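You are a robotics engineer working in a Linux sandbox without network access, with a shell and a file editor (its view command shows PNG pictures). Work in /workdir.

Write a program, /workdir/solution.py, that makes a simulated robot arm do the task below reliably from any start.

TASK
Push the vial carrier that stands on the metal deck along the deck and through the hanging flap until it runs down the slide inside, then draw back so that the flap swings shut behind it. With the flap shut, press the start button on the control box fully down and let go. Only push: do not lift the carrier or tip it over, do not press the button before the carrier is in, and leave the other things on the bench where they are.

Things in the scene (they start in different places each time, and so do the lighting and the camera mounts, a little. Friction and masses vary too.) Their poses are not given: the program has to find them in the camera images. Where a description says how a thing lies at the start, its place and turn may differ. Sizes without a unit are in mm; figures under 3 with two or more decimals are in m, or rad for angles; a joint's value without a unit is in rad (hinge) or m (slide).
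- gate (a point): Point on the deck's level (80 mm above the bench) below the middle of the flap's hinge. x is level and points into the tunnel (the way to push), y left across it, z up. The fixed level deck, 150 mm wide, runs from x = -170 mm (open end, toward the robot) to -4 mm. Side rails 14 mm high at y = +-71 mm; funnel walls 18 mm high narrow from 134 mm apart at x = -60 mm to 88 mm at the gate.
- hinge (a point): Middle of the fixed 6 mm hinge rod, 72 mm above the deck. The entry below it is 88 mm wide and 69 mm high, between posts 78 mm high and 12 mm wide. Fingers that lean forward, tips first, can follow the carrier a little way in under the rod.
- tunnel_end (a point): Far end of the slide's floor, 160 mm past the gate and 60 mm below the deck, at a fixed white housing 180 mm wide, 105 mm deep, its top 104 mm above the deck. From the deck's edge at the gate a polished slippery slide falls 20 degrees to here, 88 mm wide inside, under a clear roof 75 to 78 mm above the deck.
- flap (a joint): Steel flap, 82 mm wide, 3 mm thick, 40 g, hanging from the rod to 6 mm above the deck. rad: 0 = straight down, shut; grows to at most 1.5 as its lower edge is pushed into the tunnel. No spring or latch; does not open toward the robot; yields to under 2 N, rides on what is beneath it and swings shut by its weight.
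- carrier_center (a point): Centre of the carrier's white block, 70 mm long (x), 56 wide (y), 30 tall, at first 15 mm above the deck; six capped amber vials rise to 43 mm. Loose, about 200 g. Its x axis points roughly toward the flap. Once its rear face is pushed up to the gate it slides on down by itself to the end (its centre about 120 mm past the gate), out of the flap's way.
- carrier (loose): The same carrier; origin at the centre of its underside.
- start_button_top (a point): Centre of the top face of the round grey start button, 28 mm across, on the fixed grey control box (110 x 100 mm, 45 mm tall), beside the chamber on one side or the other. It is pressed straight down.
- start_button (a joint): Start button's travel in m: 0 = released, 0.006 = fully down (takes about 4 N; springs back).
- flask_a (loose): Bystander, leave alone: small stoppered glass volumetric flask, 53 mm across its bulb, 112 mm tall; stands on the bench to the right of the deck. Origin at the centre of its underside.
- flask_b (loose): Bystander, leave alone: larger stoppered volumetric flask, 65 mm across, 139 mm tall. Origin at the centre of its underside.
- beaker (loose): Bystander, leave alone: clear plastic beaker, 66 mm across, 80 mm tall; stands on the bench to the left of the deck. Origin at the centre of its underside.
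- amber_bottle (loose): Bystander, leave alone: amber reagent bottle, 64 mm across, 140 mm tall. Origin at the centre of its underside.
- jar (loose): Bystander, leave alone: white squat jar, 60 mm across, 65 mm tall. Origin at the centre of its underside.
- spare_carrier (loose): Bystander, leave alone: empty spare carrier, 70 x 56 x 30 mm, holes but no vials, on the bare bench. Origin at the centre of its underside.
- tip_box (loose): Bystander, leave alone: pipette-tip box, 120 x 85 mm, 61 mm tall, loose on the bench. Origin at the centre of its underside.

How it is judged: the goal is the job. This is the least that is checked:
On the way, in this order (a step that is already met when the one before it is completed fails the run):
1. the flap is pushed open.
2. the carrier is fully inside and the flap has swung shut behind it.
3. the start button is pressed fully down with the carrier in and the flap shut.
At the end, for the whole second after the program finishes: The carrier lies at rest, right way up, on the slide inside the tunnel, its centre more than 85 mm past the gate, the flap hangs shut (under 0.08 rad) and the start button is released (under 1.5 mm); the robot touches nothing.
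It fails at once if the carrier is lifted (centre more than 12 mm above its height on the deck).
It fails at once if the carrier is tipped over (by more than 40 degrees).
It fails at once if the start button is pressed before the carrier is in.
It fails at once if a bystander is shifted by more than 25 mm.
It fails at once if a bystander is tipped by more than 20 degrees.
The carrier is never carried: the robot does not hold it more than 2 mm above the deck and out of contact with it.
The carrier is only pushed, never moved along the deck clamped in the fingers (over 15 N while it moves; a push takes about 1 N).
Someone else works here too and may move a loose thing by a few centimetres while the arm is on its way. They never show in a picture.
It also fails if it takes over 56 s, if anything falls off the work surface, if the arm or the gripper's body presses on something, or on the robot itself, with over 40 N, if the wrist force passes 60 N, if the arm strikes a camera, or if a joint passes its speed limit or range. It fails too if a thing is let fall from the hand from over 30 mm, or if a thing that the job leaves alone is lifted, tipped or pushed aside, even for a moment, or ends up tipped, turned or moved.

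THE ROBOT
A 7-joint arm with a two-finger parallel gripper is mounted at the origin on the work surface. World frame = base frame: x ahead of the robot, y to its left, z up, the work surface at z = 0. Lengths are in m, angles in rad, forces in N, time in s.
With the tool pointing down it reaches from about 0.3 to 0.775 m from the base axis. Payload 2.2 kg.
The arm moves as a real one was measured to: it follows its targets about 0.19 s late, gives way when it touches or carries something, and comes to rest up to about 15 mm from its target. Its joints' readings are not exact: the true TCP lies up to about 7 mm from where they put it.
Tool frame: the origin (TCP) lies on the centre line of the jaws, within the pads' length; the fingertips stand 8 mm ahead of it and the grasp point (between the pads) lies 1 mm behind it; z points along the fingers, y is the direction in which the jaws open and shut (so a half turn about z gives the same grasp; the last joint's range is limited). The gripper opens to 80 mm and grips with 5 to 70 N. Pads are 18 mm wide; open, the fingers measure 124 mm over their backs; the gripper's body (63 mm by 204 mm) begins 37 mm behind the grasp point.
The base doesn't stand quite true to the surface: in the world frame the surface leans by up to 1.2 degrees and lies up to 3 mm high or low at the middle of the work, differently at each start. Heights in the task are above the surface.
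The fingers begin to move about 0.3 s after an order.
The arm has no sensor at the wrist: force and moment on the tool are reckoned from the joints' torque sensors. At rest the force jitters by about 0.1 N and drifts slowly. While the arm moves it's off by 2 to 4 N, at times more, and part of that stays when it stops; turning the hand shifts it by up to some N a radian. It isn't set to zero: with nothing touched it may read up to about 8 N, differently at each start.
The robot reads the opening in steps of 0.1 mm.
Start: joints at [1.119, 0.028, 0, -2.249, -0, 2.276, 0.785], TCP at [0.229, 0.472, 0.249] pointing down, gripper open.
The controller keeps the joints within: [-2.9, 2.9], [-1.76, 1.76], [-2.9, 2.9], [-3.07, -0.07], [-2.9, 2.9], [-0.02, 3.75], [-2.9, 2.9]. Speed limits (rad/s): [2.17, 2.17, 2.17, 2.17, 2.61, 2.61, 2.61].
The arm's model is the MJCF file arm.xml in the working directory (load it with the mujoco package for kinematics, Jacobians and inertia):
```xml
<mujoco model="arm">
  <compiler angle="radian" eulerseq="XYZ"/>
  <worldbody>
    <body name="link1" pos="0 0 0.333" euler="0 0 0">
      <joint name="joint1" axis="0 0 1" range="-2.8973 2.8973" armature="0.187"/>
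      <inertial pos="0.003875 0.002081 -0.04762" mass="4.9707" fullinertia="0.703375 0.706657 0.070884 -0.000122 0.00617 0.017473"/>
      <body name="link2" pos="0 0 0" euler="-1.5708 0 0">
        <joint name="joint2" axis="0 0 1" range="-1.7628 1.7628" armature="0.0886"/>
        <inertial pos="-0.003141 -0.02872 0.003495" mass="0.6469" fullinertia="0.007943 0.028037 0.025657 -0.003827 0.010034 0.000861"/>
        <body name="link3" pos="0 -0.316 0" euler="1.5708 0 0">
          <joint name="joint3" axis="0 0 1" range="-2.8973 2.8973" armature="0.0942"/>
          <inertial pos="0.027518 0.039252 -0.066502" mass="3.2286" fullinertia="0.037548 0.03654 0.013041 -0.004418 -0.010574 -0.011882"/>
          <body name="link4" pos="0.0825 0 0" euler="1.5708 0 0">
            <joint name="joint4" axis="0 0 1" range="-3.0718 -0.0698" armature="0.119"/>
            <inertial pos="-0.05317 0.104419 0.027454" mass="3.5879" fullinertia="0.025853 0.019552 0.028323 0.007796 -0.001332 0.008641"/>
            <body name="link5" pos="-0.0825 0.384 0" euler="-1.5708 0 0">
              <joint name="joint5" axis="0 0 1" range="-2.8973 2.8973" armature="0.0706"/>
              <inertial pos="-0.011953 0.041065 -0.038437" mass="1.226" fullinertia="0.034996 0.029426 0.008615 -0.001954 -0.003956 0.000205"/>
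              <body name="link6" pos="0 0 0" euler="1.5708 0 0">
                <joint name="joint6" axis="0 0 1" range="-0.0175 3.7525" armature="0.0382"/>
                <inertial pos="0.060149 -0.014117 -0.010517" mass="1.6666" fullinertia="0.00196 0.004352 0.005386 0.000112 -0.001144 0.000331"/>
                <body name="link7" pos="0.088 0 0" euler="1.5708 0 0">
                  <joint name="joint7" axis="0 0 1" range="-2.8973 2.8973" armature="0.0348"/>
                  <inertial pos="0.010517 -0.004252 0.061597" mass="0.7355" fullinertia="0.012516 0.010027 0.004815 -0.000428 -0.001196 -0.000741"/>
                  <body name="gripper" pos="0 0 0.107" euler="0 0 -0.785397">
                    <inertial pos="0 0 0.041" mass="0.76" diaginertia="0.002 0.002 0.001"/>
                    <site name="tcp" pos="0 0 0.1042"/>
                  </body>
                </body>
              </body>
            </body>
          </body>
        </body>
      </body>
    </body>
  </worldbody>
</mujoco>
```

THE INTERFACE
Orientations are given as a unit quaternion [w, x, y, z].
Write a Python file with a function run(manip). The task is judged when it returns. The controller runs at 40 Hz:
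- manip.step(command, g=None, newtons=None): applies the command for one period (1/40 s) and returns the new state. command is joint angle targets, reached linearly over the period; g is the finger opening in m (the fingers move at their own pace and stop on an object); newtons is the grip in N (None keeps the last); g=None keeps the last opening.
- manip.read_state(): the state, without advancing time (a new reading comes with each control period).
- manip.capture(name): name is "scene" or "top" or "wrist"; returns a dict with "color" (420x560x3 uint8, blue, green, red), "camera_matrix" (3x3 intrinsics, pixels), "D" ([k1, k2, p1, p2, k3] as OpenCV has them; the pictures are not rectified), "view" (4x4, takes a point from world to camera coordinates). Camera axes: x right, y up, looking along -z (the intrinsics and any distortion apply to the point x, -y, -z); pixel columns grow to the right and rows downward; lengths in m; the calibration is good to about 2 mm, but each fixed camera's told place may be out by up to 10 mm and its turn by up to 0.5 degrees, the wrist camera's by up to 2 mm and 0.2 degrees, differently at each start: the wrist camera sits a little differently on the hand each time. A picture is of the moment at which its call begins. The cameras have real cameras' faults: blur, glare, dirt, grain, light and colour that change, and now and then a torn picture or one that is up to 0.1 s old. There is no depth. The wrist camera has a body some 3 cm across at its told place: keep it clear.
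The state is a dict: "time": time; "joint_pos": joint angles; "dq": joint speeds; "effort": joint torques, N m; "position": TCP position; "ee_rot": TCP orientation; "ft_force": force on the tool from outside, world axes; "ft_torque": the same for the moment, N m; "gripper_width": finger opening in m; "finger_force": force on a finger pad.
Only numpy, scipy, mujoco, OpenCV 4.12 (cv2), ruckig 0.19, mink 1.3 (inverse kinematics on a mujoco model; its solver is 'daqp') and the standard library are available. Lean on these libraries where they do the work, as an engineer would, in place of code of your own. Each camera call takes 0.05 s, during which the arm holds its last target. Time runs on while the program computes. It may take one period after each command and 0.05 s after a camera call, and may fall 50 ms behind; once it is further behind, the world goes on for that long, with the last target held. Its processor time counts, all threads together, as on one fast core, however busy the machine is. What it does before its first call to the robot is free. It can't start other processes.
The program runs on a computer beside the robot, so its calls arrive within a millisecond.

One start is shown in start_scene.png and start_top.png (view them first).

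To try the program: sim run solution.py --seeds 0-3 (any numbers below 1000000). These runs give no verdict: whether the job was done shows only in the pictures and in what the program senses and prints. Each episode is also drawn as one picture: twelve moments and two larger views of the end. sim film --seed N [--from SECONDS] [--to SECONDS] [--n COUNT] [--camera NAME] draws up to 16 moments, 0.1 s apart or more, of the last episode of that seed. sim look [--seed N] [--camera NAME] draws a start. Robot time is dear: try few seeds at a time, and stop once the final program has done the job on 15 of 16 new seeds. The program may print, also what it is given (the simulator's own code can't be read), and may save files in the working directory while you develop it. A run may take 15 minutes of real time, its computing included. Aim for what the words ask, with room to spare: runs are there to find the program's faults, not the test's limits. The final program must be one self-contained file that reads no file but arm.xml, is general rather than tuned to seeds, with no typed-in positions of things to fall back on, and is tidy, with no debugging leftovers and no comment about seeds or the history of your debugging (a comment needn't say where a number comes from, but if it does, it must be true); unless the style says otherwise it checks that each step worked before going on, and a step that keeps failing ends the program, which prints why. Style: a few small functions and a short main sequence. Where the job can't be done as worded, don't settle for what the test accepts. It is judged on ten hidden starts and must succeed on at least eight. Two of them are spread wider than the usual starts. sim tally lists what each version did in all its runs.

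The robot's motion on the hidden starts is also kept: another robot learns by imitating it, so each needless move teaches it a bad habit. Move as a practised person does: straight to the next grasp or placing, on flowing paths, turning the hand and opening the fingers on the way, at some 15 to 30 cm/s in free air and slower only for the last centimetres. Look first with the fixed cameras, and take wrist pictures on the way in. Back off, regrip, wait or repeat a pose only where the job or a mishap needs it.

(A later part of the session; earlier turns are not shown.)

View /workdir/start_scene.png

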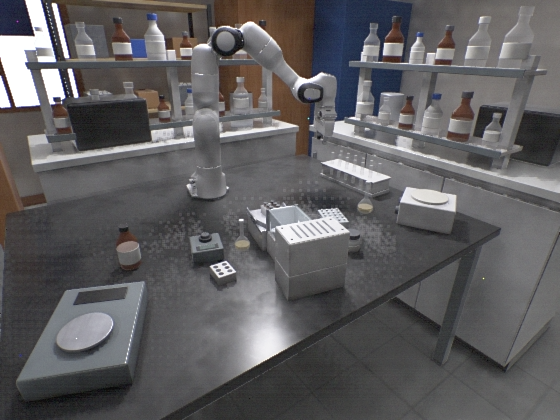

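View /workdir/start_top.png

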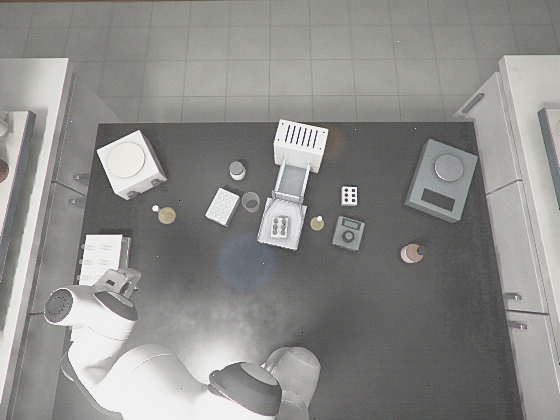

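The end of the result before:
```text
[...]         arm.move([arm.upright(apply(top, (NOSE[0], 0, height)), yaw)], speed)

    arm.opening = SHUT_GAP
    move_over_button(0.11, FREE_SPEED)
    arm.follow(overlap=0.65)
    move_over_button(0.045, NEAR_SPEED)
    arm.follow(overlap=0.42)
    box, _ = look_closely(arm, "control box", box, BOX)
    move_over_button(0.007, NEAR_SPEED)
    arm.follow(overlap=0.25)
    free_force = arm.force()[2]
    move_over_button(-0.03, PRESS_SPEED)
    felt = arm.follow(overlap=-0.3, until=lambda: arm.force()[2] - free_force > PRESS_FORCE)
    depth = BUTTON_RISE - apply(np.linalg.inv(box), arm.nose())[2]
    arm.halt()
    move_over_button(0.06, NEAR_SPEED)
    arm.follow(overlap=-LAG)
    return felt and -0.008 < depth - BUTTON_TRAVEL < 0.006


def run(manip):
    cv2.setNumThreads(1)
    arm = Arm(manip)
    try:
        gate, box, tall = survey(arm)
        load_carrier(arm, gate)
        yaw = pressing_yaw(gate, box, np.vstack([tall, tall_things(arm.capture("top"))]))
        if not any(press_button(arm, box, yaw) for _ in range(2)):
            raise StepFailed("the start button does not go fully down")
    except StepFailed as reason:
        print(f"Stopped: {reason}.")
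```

```bash
cd /workdir; cat > dev/marg.py <<'E'
import sys;sys.path[:0]=['.','dev']
from ds import *
import re,solution,inspect
src=inspect.getsource(carrier_on_deck);exec(src[:src.rindex('    return')].replace('carrier_on_deck','capscore')+'    return score')
for s in sys.argv[1:]:
    D=load(f'data/run_{s}.pkl');L=pickle.load(open(f'data/run_{s}.pkl','rb'));S=[x for c,x in L['steps']]
    sh,G,_=D['deck'][1];lab=cv2.cvtColor(cv2.GaussianBlur(sh['color'],(0,0),2),cv2.COLOR_BGR2Lab)
    t=tall_things(D['top'][0]);p=apply(np.linalg.inv(D['gate']),np.c_[t,t[:,0]*0]);k=np.hypot(p[:,0]+.04,p[:,1]+.13)<.05;f=p[k,:2].mean(0)
    R=Rotation.from_quat([np.roll(x['ee_rot'],-1) for x in S]);X=np.array([x['position'] for x in S])
    def dist(P):
        d=np.array([np.linalg.norm(np.maximum(abs(R.inv().apply(q-X)-[0,0,-.083])-[.0315,.102,.045],0),axis=1) for q in apply(G,P)]).min(0);return f'{d.min()*1e3:.0f}mm@{S[d.argmin()]["time"]:.1f}'
    a=np.arange(0,6.2,.5)
    print(s,'caps',*[f'{capscore(x[0],x[1]):.2f}' for x in D['deck']],'empty',*[f'{capscore(*x):.2f}' for x in D['inside']],'flask',(f*1e3).round(),dist(np.c_[f[0]+.008*np.cos(a),f[1]+.008*np.sin(a),a*0+.032]),'posts',dist([(-.006,y,z) for y in(-.056,.056) for z in(.066,.072,.078)]))
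E
python dev/marg.py 1 2 3 4 5 6 7 8 9 10 11 12 13 20
```

```text
1 caps 0.52 0.55 0.52 0.20 empty 0.20 flask [ -34. -132.] 25mm@6.9 posts 6mm@6.8
2 caps 0.58 0.57 0.49 0.22 empty 0.22 flask [ -51. -124.] 18mm@6.8 posts 2mm@7.0
3 caps 0.48 0.53 0.39 0.23 empty 0.23 flask [ -30. -133.] 27mm@6.7 posts 3mm@6.7
4 caps 0.45 0.39 0.38 0.18 empty 0.18 flask [ -20. -122.] 21mm@6.7 posts 6mm@6.8
5 caps 0.67 0.61 0.57 0.24 empty 0.24 flask [ -61. -119.] 11mm@7.0 posts 3mm@6.8
6 caps 0.41 0.36 0.32 0.14 empty 0.14 flask [ -31. -133.] 30mm@6.4 posts 4mm@6.4
7 caps 0.60 0.53 0.54 0.53 0.20 empty 0.20 flask [ -23. -129.] 30mm@7.1 posts 5mm@7.2
8 caps 0.37 0.42 0.33 0.33 0.27 0.33 0.13 0.16 empty 0.16 flask [ -56. -127.] 20mm@9.6 posts 4mm@9.4
9 caps 0.61 0.52 0.48 0.62 0.53 0.50 0.21 empty 0.21 flask [ -57. -130.] 22mm@10.2 posts 4mm@10.2
10 caps 0.47 0.52 0.49 0.15 empty 0.15 flask [ -39. -119.] 13mm@6.4 posts 7mm@6.4
11 caps 0.42 0.48 0.44 0.20 empty 0.20 flask [ -17. -118.] 25mm@6.8 posts 5mm@6.7
12 caps 0.59 0.54 0.46 0.24 empty 0.24 flask [ -19. -117.] 23mm@6.4 posts 6mm@6.3
13 caps 0.43 0.38 0.51 0.17 empty 0.17 flask [ -20. -124.] 26mm@6.0 posts 4mm@6.0
20 caps 0.49 0.43 0.43 0.49 0.39 0.43 0.20 empty 0.20 flask [ -26. -124.] 17mm@10.1 posts 4mm@10.1
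```

```bash
cd /workdir; python - <<'E'
from dev.ed import Ed
e=Ed('solution.py')
e.rep("def carrier_on_deck(shot, gate):","def carrier_on_deck(shot, gate, min_score=0.34):");e.rep("score > 0.27","score > min_score")
e.rep("carrier = carrier_on_deck(shot, gate)","carrier = carrier_on_deck(shot, gate, min_score=0.25)")
e.rep("which cancels the arm's own errors.\nPoses are 4x4 matrices. Lengths are in m, except in the edge models, which are in mm.","which cancels most of the arm's own error.\nPoses are 4x4 matrices. Lengths are in m, but the edge models and vial caps are written in mm.")
e.rep("def disc(x, y, z, radius, count):","def disc(z, radius, count):");e.rep("+ [x, y, z]) / 1000","+ [0, 0, z]) / 1000");e.rep("disc(0, 0, ","disc(")
e.rep("def dark(edges):\n",'def dark(edges):\n    """The same edges with their bright and dark sides swapped."""\n')
e.rep("def both_sides(*left_parts):\n",'def both_sides(*left_parts):\n    """The edges of a left half together with their mirror image."""\n')
e.rep("def grid(half_cells, cell):\n",'def grid(half_cells, cell):\n    """Level points about the origin, x growing with the row and y with the column."""\n')
e.rep("def flap_is_shut(shot, gate):\n",'def flap_is_shut(shot, gate):\n    """Whether the flap\'s lower edge shows straight below the hinge."""\n')
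e.rep("WRIST_BEND = 3.65\n","WRIST_BEND = 3.65  # Joint 6 while pushing: well past the wrist's singularity, short of its stop.\n")
e.rep("DECK = both_sides","# The chamber's edges are given in the gate's frame.\nDECK = both_sides")
e.rep("- the job\n","- planning the push\n");e.rep("def pushing_joints(","# ---------------------------------------------------------------- the job\n\ndef pushing_joints(")
e.rep("def load_carrier(arm, gate):\n",'def load_carrier(arm, gate):\n    """Push the carrier in and draw back, until it is seen inside with the flap shut."""\n')
e.rep('        print(f"Stopped: {reason}.")\n','        print(f"Stopped: {reason}.")\n    else:\n        print("Done: the carrier is in, the flap is shut and the start button was pressed.")\n')
f=Ed('dev/fake.py');f.rep("S.carrier_on_deck=lambda s,g:","S.carrier_on_deck=lambda s,g,**k:")
E
python dev/fake.py 0 100 | grep -c "ok=True"; MOVE=1 python dev/fake.py 0 200 | grep -c "ok=True"; sim run solution.py --seeds 1000-1007 | grep -v printed
```

```text
100
197
seed 1000: ran (12.31 s, 0.26 s of it while the program computed)
  peaks (forces smoothed over 0.04 s; joint_speed as a share of its limit): {'wrist_N': 13.74, 'joint_speed': 0.49}
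    Done: the carrier is in, the flap is shut and the start button was pressed.
seed 1001: ran (13.21 s, 0.26 s of it while the program computed)
  peaks (forces smoothed over 0.04 s; joint_speed as a share of its limit): {'wrist_N': 14.73, 'joint_speed': 0.48}
    Done: the carrier is in, the flap is shut and the start button was pressed.
seed 1002: ran (12.88 s, 0.23 s of it while the program computed)
  peaks (forces smoothed over 0.04 s; joint_speed as a share of its limit): {'wrist_N': 12.3, 'joint_speed': 0.46}
    Done: the carrier is in, the flap is shut and the start button was pressed.
seed 1003: ran (11.98 s, 0.28 s of it while the program computed)
  peaks (forces smoothed over 0.04 s; joint_speed as a share of its limit): {'wrist_N': 14.11, 'joint_speed': 0.44}
    Done: the carrier is in, the flap is shut and the start button was pressed.
seed 1004: ran (12.77 s, 0.19 s of it while the program computed)
  peaks (forces smoothed over 0.04 s; joint_speed as a share of its limit): {'wrist_N': 12.34, 'joint_speed': 0.48}
    Done: the carrier is in, the flap is shut and the start button was pressed.
seed 1005: ran (13.38 s, 0.23 s of it while the program computed)
  peaks (forces smoothed over 0.04 s; joint_speed as a share of its limit): {'wrist_N': 13.64, 'joint_speed': 0.51}
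    Done: the carrier is in, the flap is shut and the start button was pressed.
seed 1006: ran (12.08 s, 0.21 s of it while the program computed)
  peaks (forces smoothed over 0.04 s; joint_speed as a share of its limit): {'wrist_N': 13.29, 'joint_speed': 0.45}
    Done: the carrier is in, the flap is shut and the start button was pressed.
seed 1007: ran (12.32 s, 0.22 s of it while the program computed)
  peaks (forces smoothed over 0.04 s; joint_speed as a share of its limit): {'wrist_N': 12.56, 'joint_speed': 0.48}
    Done: the carrier is in, the flap is shut and the start button was pressed.
seed 1000 drawn, picture: /workdir/pics/film_31_1000.png
seed 1001 drawn, picture: /workdir/pics/film_31_1001.png
seed 1002 drawn, picture: /workdir/pics/film_31_1002.png
seed 1003 drawn, picture: /workdir/pics/film_31_1003.png
seed 1004 drawn, picture: /workdir/pics/film_31_1004.png
seed 1005 drawn, picture: /workdir/pics/film_31_1005.png
seed 1006 drawn, picture: /workdir/pics/film_31_1006.png
seed 1007 drawn, picture: /workdir/pics/film_31_1007.png
8 run
```

```bash
cd /workdir; sim run solution.py --seeds 1008-1015 | grep -v -E "printed|drawn"; for s in $(seq 1000 1015); do p=$(sim look --seed $s --camera top | awk '{print $2}'); mv $p data/looktop_$s.png; done
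python - <<'E'
from dev.ds import *
A=[];B=[]
for s in range(1000,1016):
    f=cv2.imread(glob.glob(f'pics/film_*_{s}.png')[0]);e=cv2.resize(f[675:,600:],(560,420),interpolation=cv2.INTER_AREA);a=cv2.imread(f'data/looktop_{s}.png')
    c=lambda x:cv2.resize(x[105:290,130:450],(400,231));A+=[c(a),c(e)];cv2.putText(A[-2],str(s),(3,15),0,.5,(0,0,255))
mont(A[:16],4,'m0');mont(A[16:],4,'m1')
E
sim tally | tail -5
```

View /workdir/pics/m0.png

View /workdir/pics/m1.png

```text
seed 1008: ran (12.6 s, 0.23 s of it while the program computed)
  peaks (forces smoothed over 0.04 s; joint_speed as a share of its limit): {'wrist_N': 11.79, 'joint_speed': 0.47}
    Done: the carrier is in, the flap is shut and the start button was pressed.
seed 1009: ran (12.12 s, 0.25 s of it while the program computed)
  peaks (forces smoothed over 0.04 s; joint_speed as a share of its limit): {'wrist_N': 13.58, 'joint_speed': 0.47}
    Done: the carrier is in, the flap is shut and the start button was pressed.
seed 1010: ran (13.47 s, 0.22 s of it while the program computed)
  peaks (forces smoothed over 0.04 s; joint_speed as a share of its limit): {'wrist_N': 12.95, 'joint_speed': 0.48}
    Done: the carrier is in, the flap is shut and the start button was pressed.
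seed 1011: ran (12.69 s, 0.22 s of it while the program computed)
  peaks (forces smoothed over 0.04 s; joint_speed as a share of its limit): {'wrist_N': 12.31, 'joint_speed': 0.48}
    Done: the carrier is in, the flap is shut and the start button was pressed.
seed 1012: ran (13.01 s, 0.23 s of it while the program computed)
  peaks (forces smoothed over 0.04 s; joint_speed as a share of its limit): {'wrist_N': 14.11, 'joint_speed': 0.48}
    Done: the carrier is in, the flap is shut and the start button was pressed.
seed 1013: ran (12.34 s, 0.22 s of it while the program computed)
  peaks (forces smoothed over 0.04 s; joint_speed as a share of its limit): {'wrist_N': 12.28, 'joint_speed': 0.49}
    Done: the carrier is in, the flap is shut and the start button was pressed.
seed 1014: ran (13.27 s, 0.23 s of it while the program computed)
  peaks (forces smoothed over 0.04 s; joint_speed as a share of its limit): {'wrist_N': 14.82, 'joint_speed': 0.48}
    Done: the carrier is in, the flap is shut and the start button was pressed.
seed 1015: ran (12.66 s, 0.16 s of it while the program computed)
  peaks (forces smoothed over 0.04 s; joint_speed as a share of its limit): {'wrist_N': 13.36, 'joint_speed': 0.48}
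    Done: the carrier is in, the flap is shut and the start button was pressed.
8 run
version 8, dev/logged.py: 6 runs, on seeds 8-13; peak wrist force 15 N, highest fall 2 mm, largest shift of a thing to be left alone 0 mm
version 9, dev/logged.py: 1 runs, on seeds 20; peak wrist force 13 N, highest fall 2 mm, largest shift of a thing to be left alone 0 mm
version 10, dev/logged.py: 1 runs, on seeds 8; peak wrist force 13 N, highest fall 2 mm, largest shift of a thing to be left alone 0 mm
version 11, dev/logged.py: 1 runs, on seeds 9; peak wrist force 13 N, highest fall 2 mm, largest shift of a thing to be left alone 0 mm
version 12, solution.py as it stands: 16 runs, on seeds 1000-1015; peak wrist force 15 N, highest fall 2 mm, largest shift of a thing to be left alone 0 mm
```

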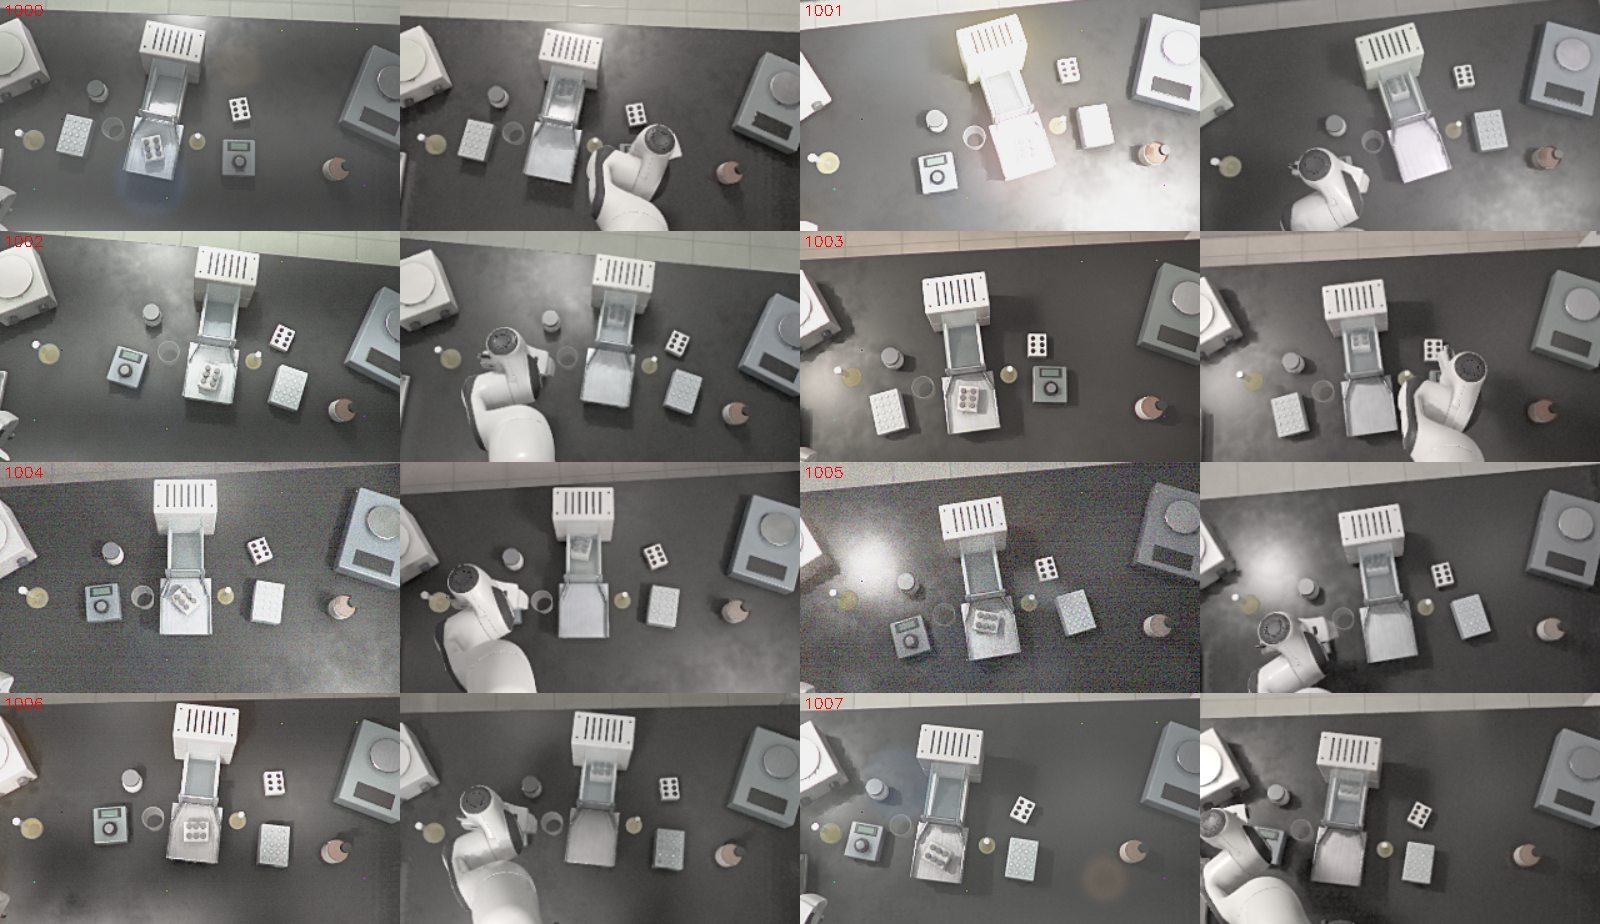

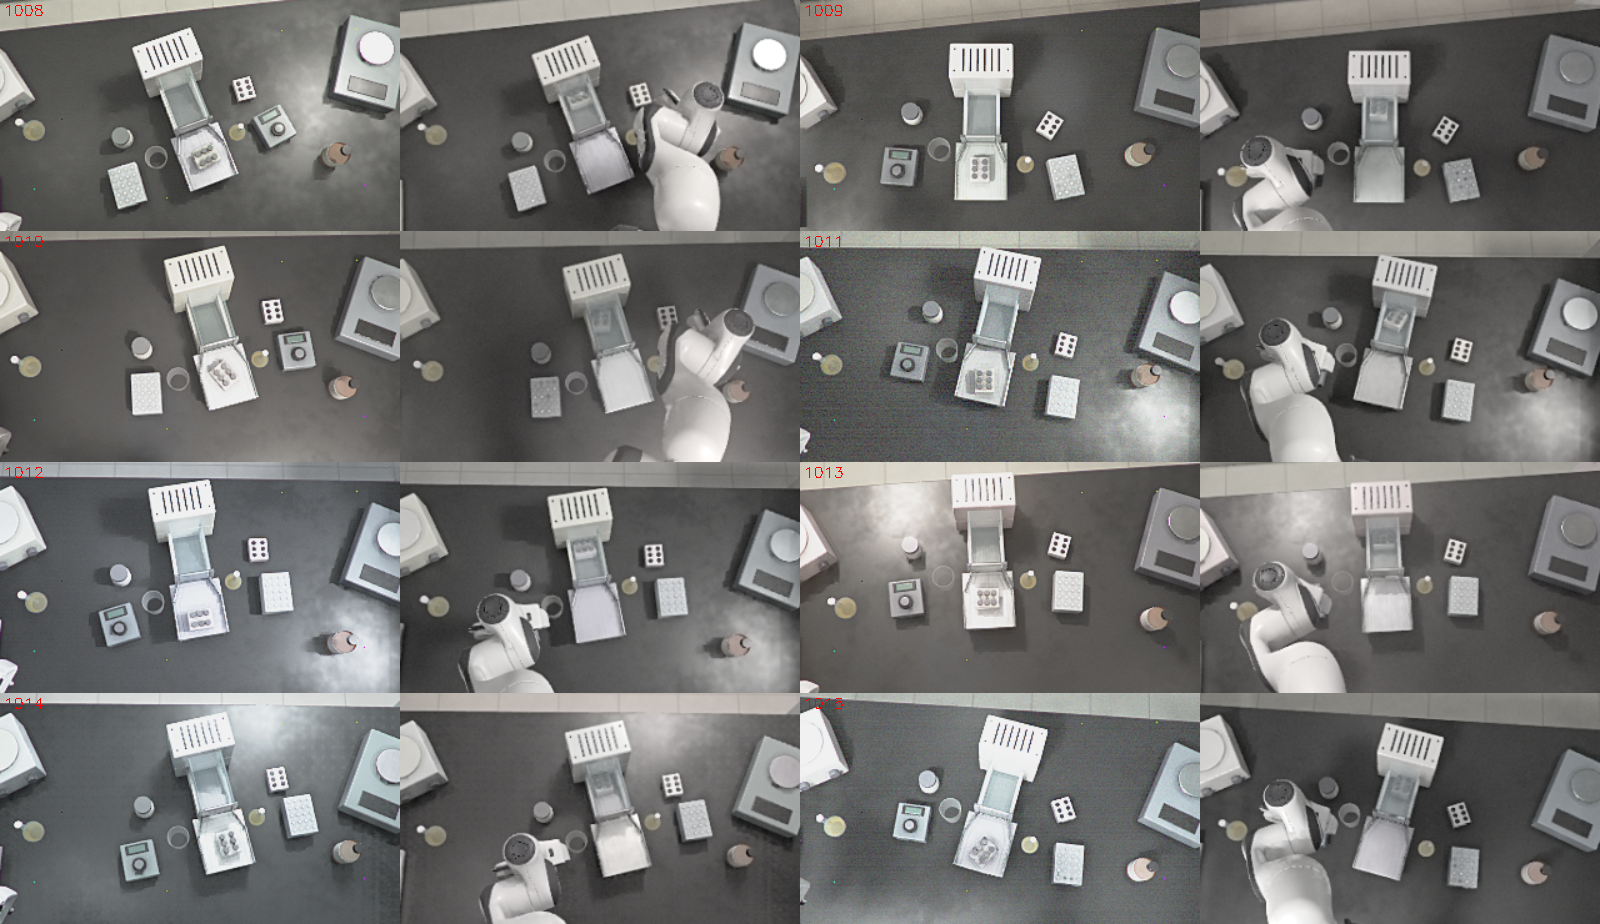

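```bash
cd /workdir; sim tally; grep -n -i -E "seed|pickle|open\(|print" solution.py; wc -l solution.py
```

```text
version 1, dev/grab.py: 1 runs, on seeds 0; peak wrist force 0 N, highest fall 0 mm, largest shift of a thing to be left alone 0 mm
version 2, dev/grab.py: 1 runs, on seeds 0; peak wrist force 2 N, highest fall 0 mm, largest shift of a thing to be left alone 0 mm
version 3, dev/logged.py: 1 runs, on seeds 0; peak wrist force 13 N, highest fall 2 mm, largest shift of a thing to be left alone 0 mm
version 4, dev/logged.py: 2 runs, on seeds 11,21; peak wrist force 12 N, highest fall 2 mm, largest shift of a thing to be left alone 0 mm
version 5, dev/logged.py: 1 runs, on seeds 20; peak wrist force 13 N, highest fall 2 mm, largest shift of a thing to be left alone 0 mm
version 6, dev/logged.py: 1 runs, on seeds 20; peak wrist force 11 N, highest fall 0 mm, largest shift of a thing to be left alone 0 mm
version 7, dev/logged.py: 7 runs, on seeds 1-7; peak wrist force 14 N, highest fall 3 mm, largest shift of a thing to be left alone 0 mm
version 8, dev/logged.py: 6 runs, on seeds 8-13; peak wrist force 15 N, highest fall 2 mm, largest shift of a thing to be left alone 0 mm
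version 9, dev/logged.py: 1 runs, on seeds 20; peak wrist force 13 N, highest fall 2 mm, largest shift of a thing to be left alone 0 mm
version 10, dev/logged.py: 1 runs, on seeds 8; peak wrist force 13 N, highest fall 2 mm, largest shift of a thing to be left alone 0 mm
version 11, dev/logged.py: 1 runs, on seeds 9; peak wrist force 13 N, highest fall 2 mm, largest shift of a thing to be left alone 0 mm
version 12, solution.py as it stands: 16 runs, on seeds 1000-1015; peak wrist force 15 N, highest fall 2 mm, largest shift of a thing to be left alone 0 mm
630:        print(f"Stopped: {reason}.")
632:        print("Done: the carrier is in, the flap is shut and the start button was pressed.")
632 solution.py
```

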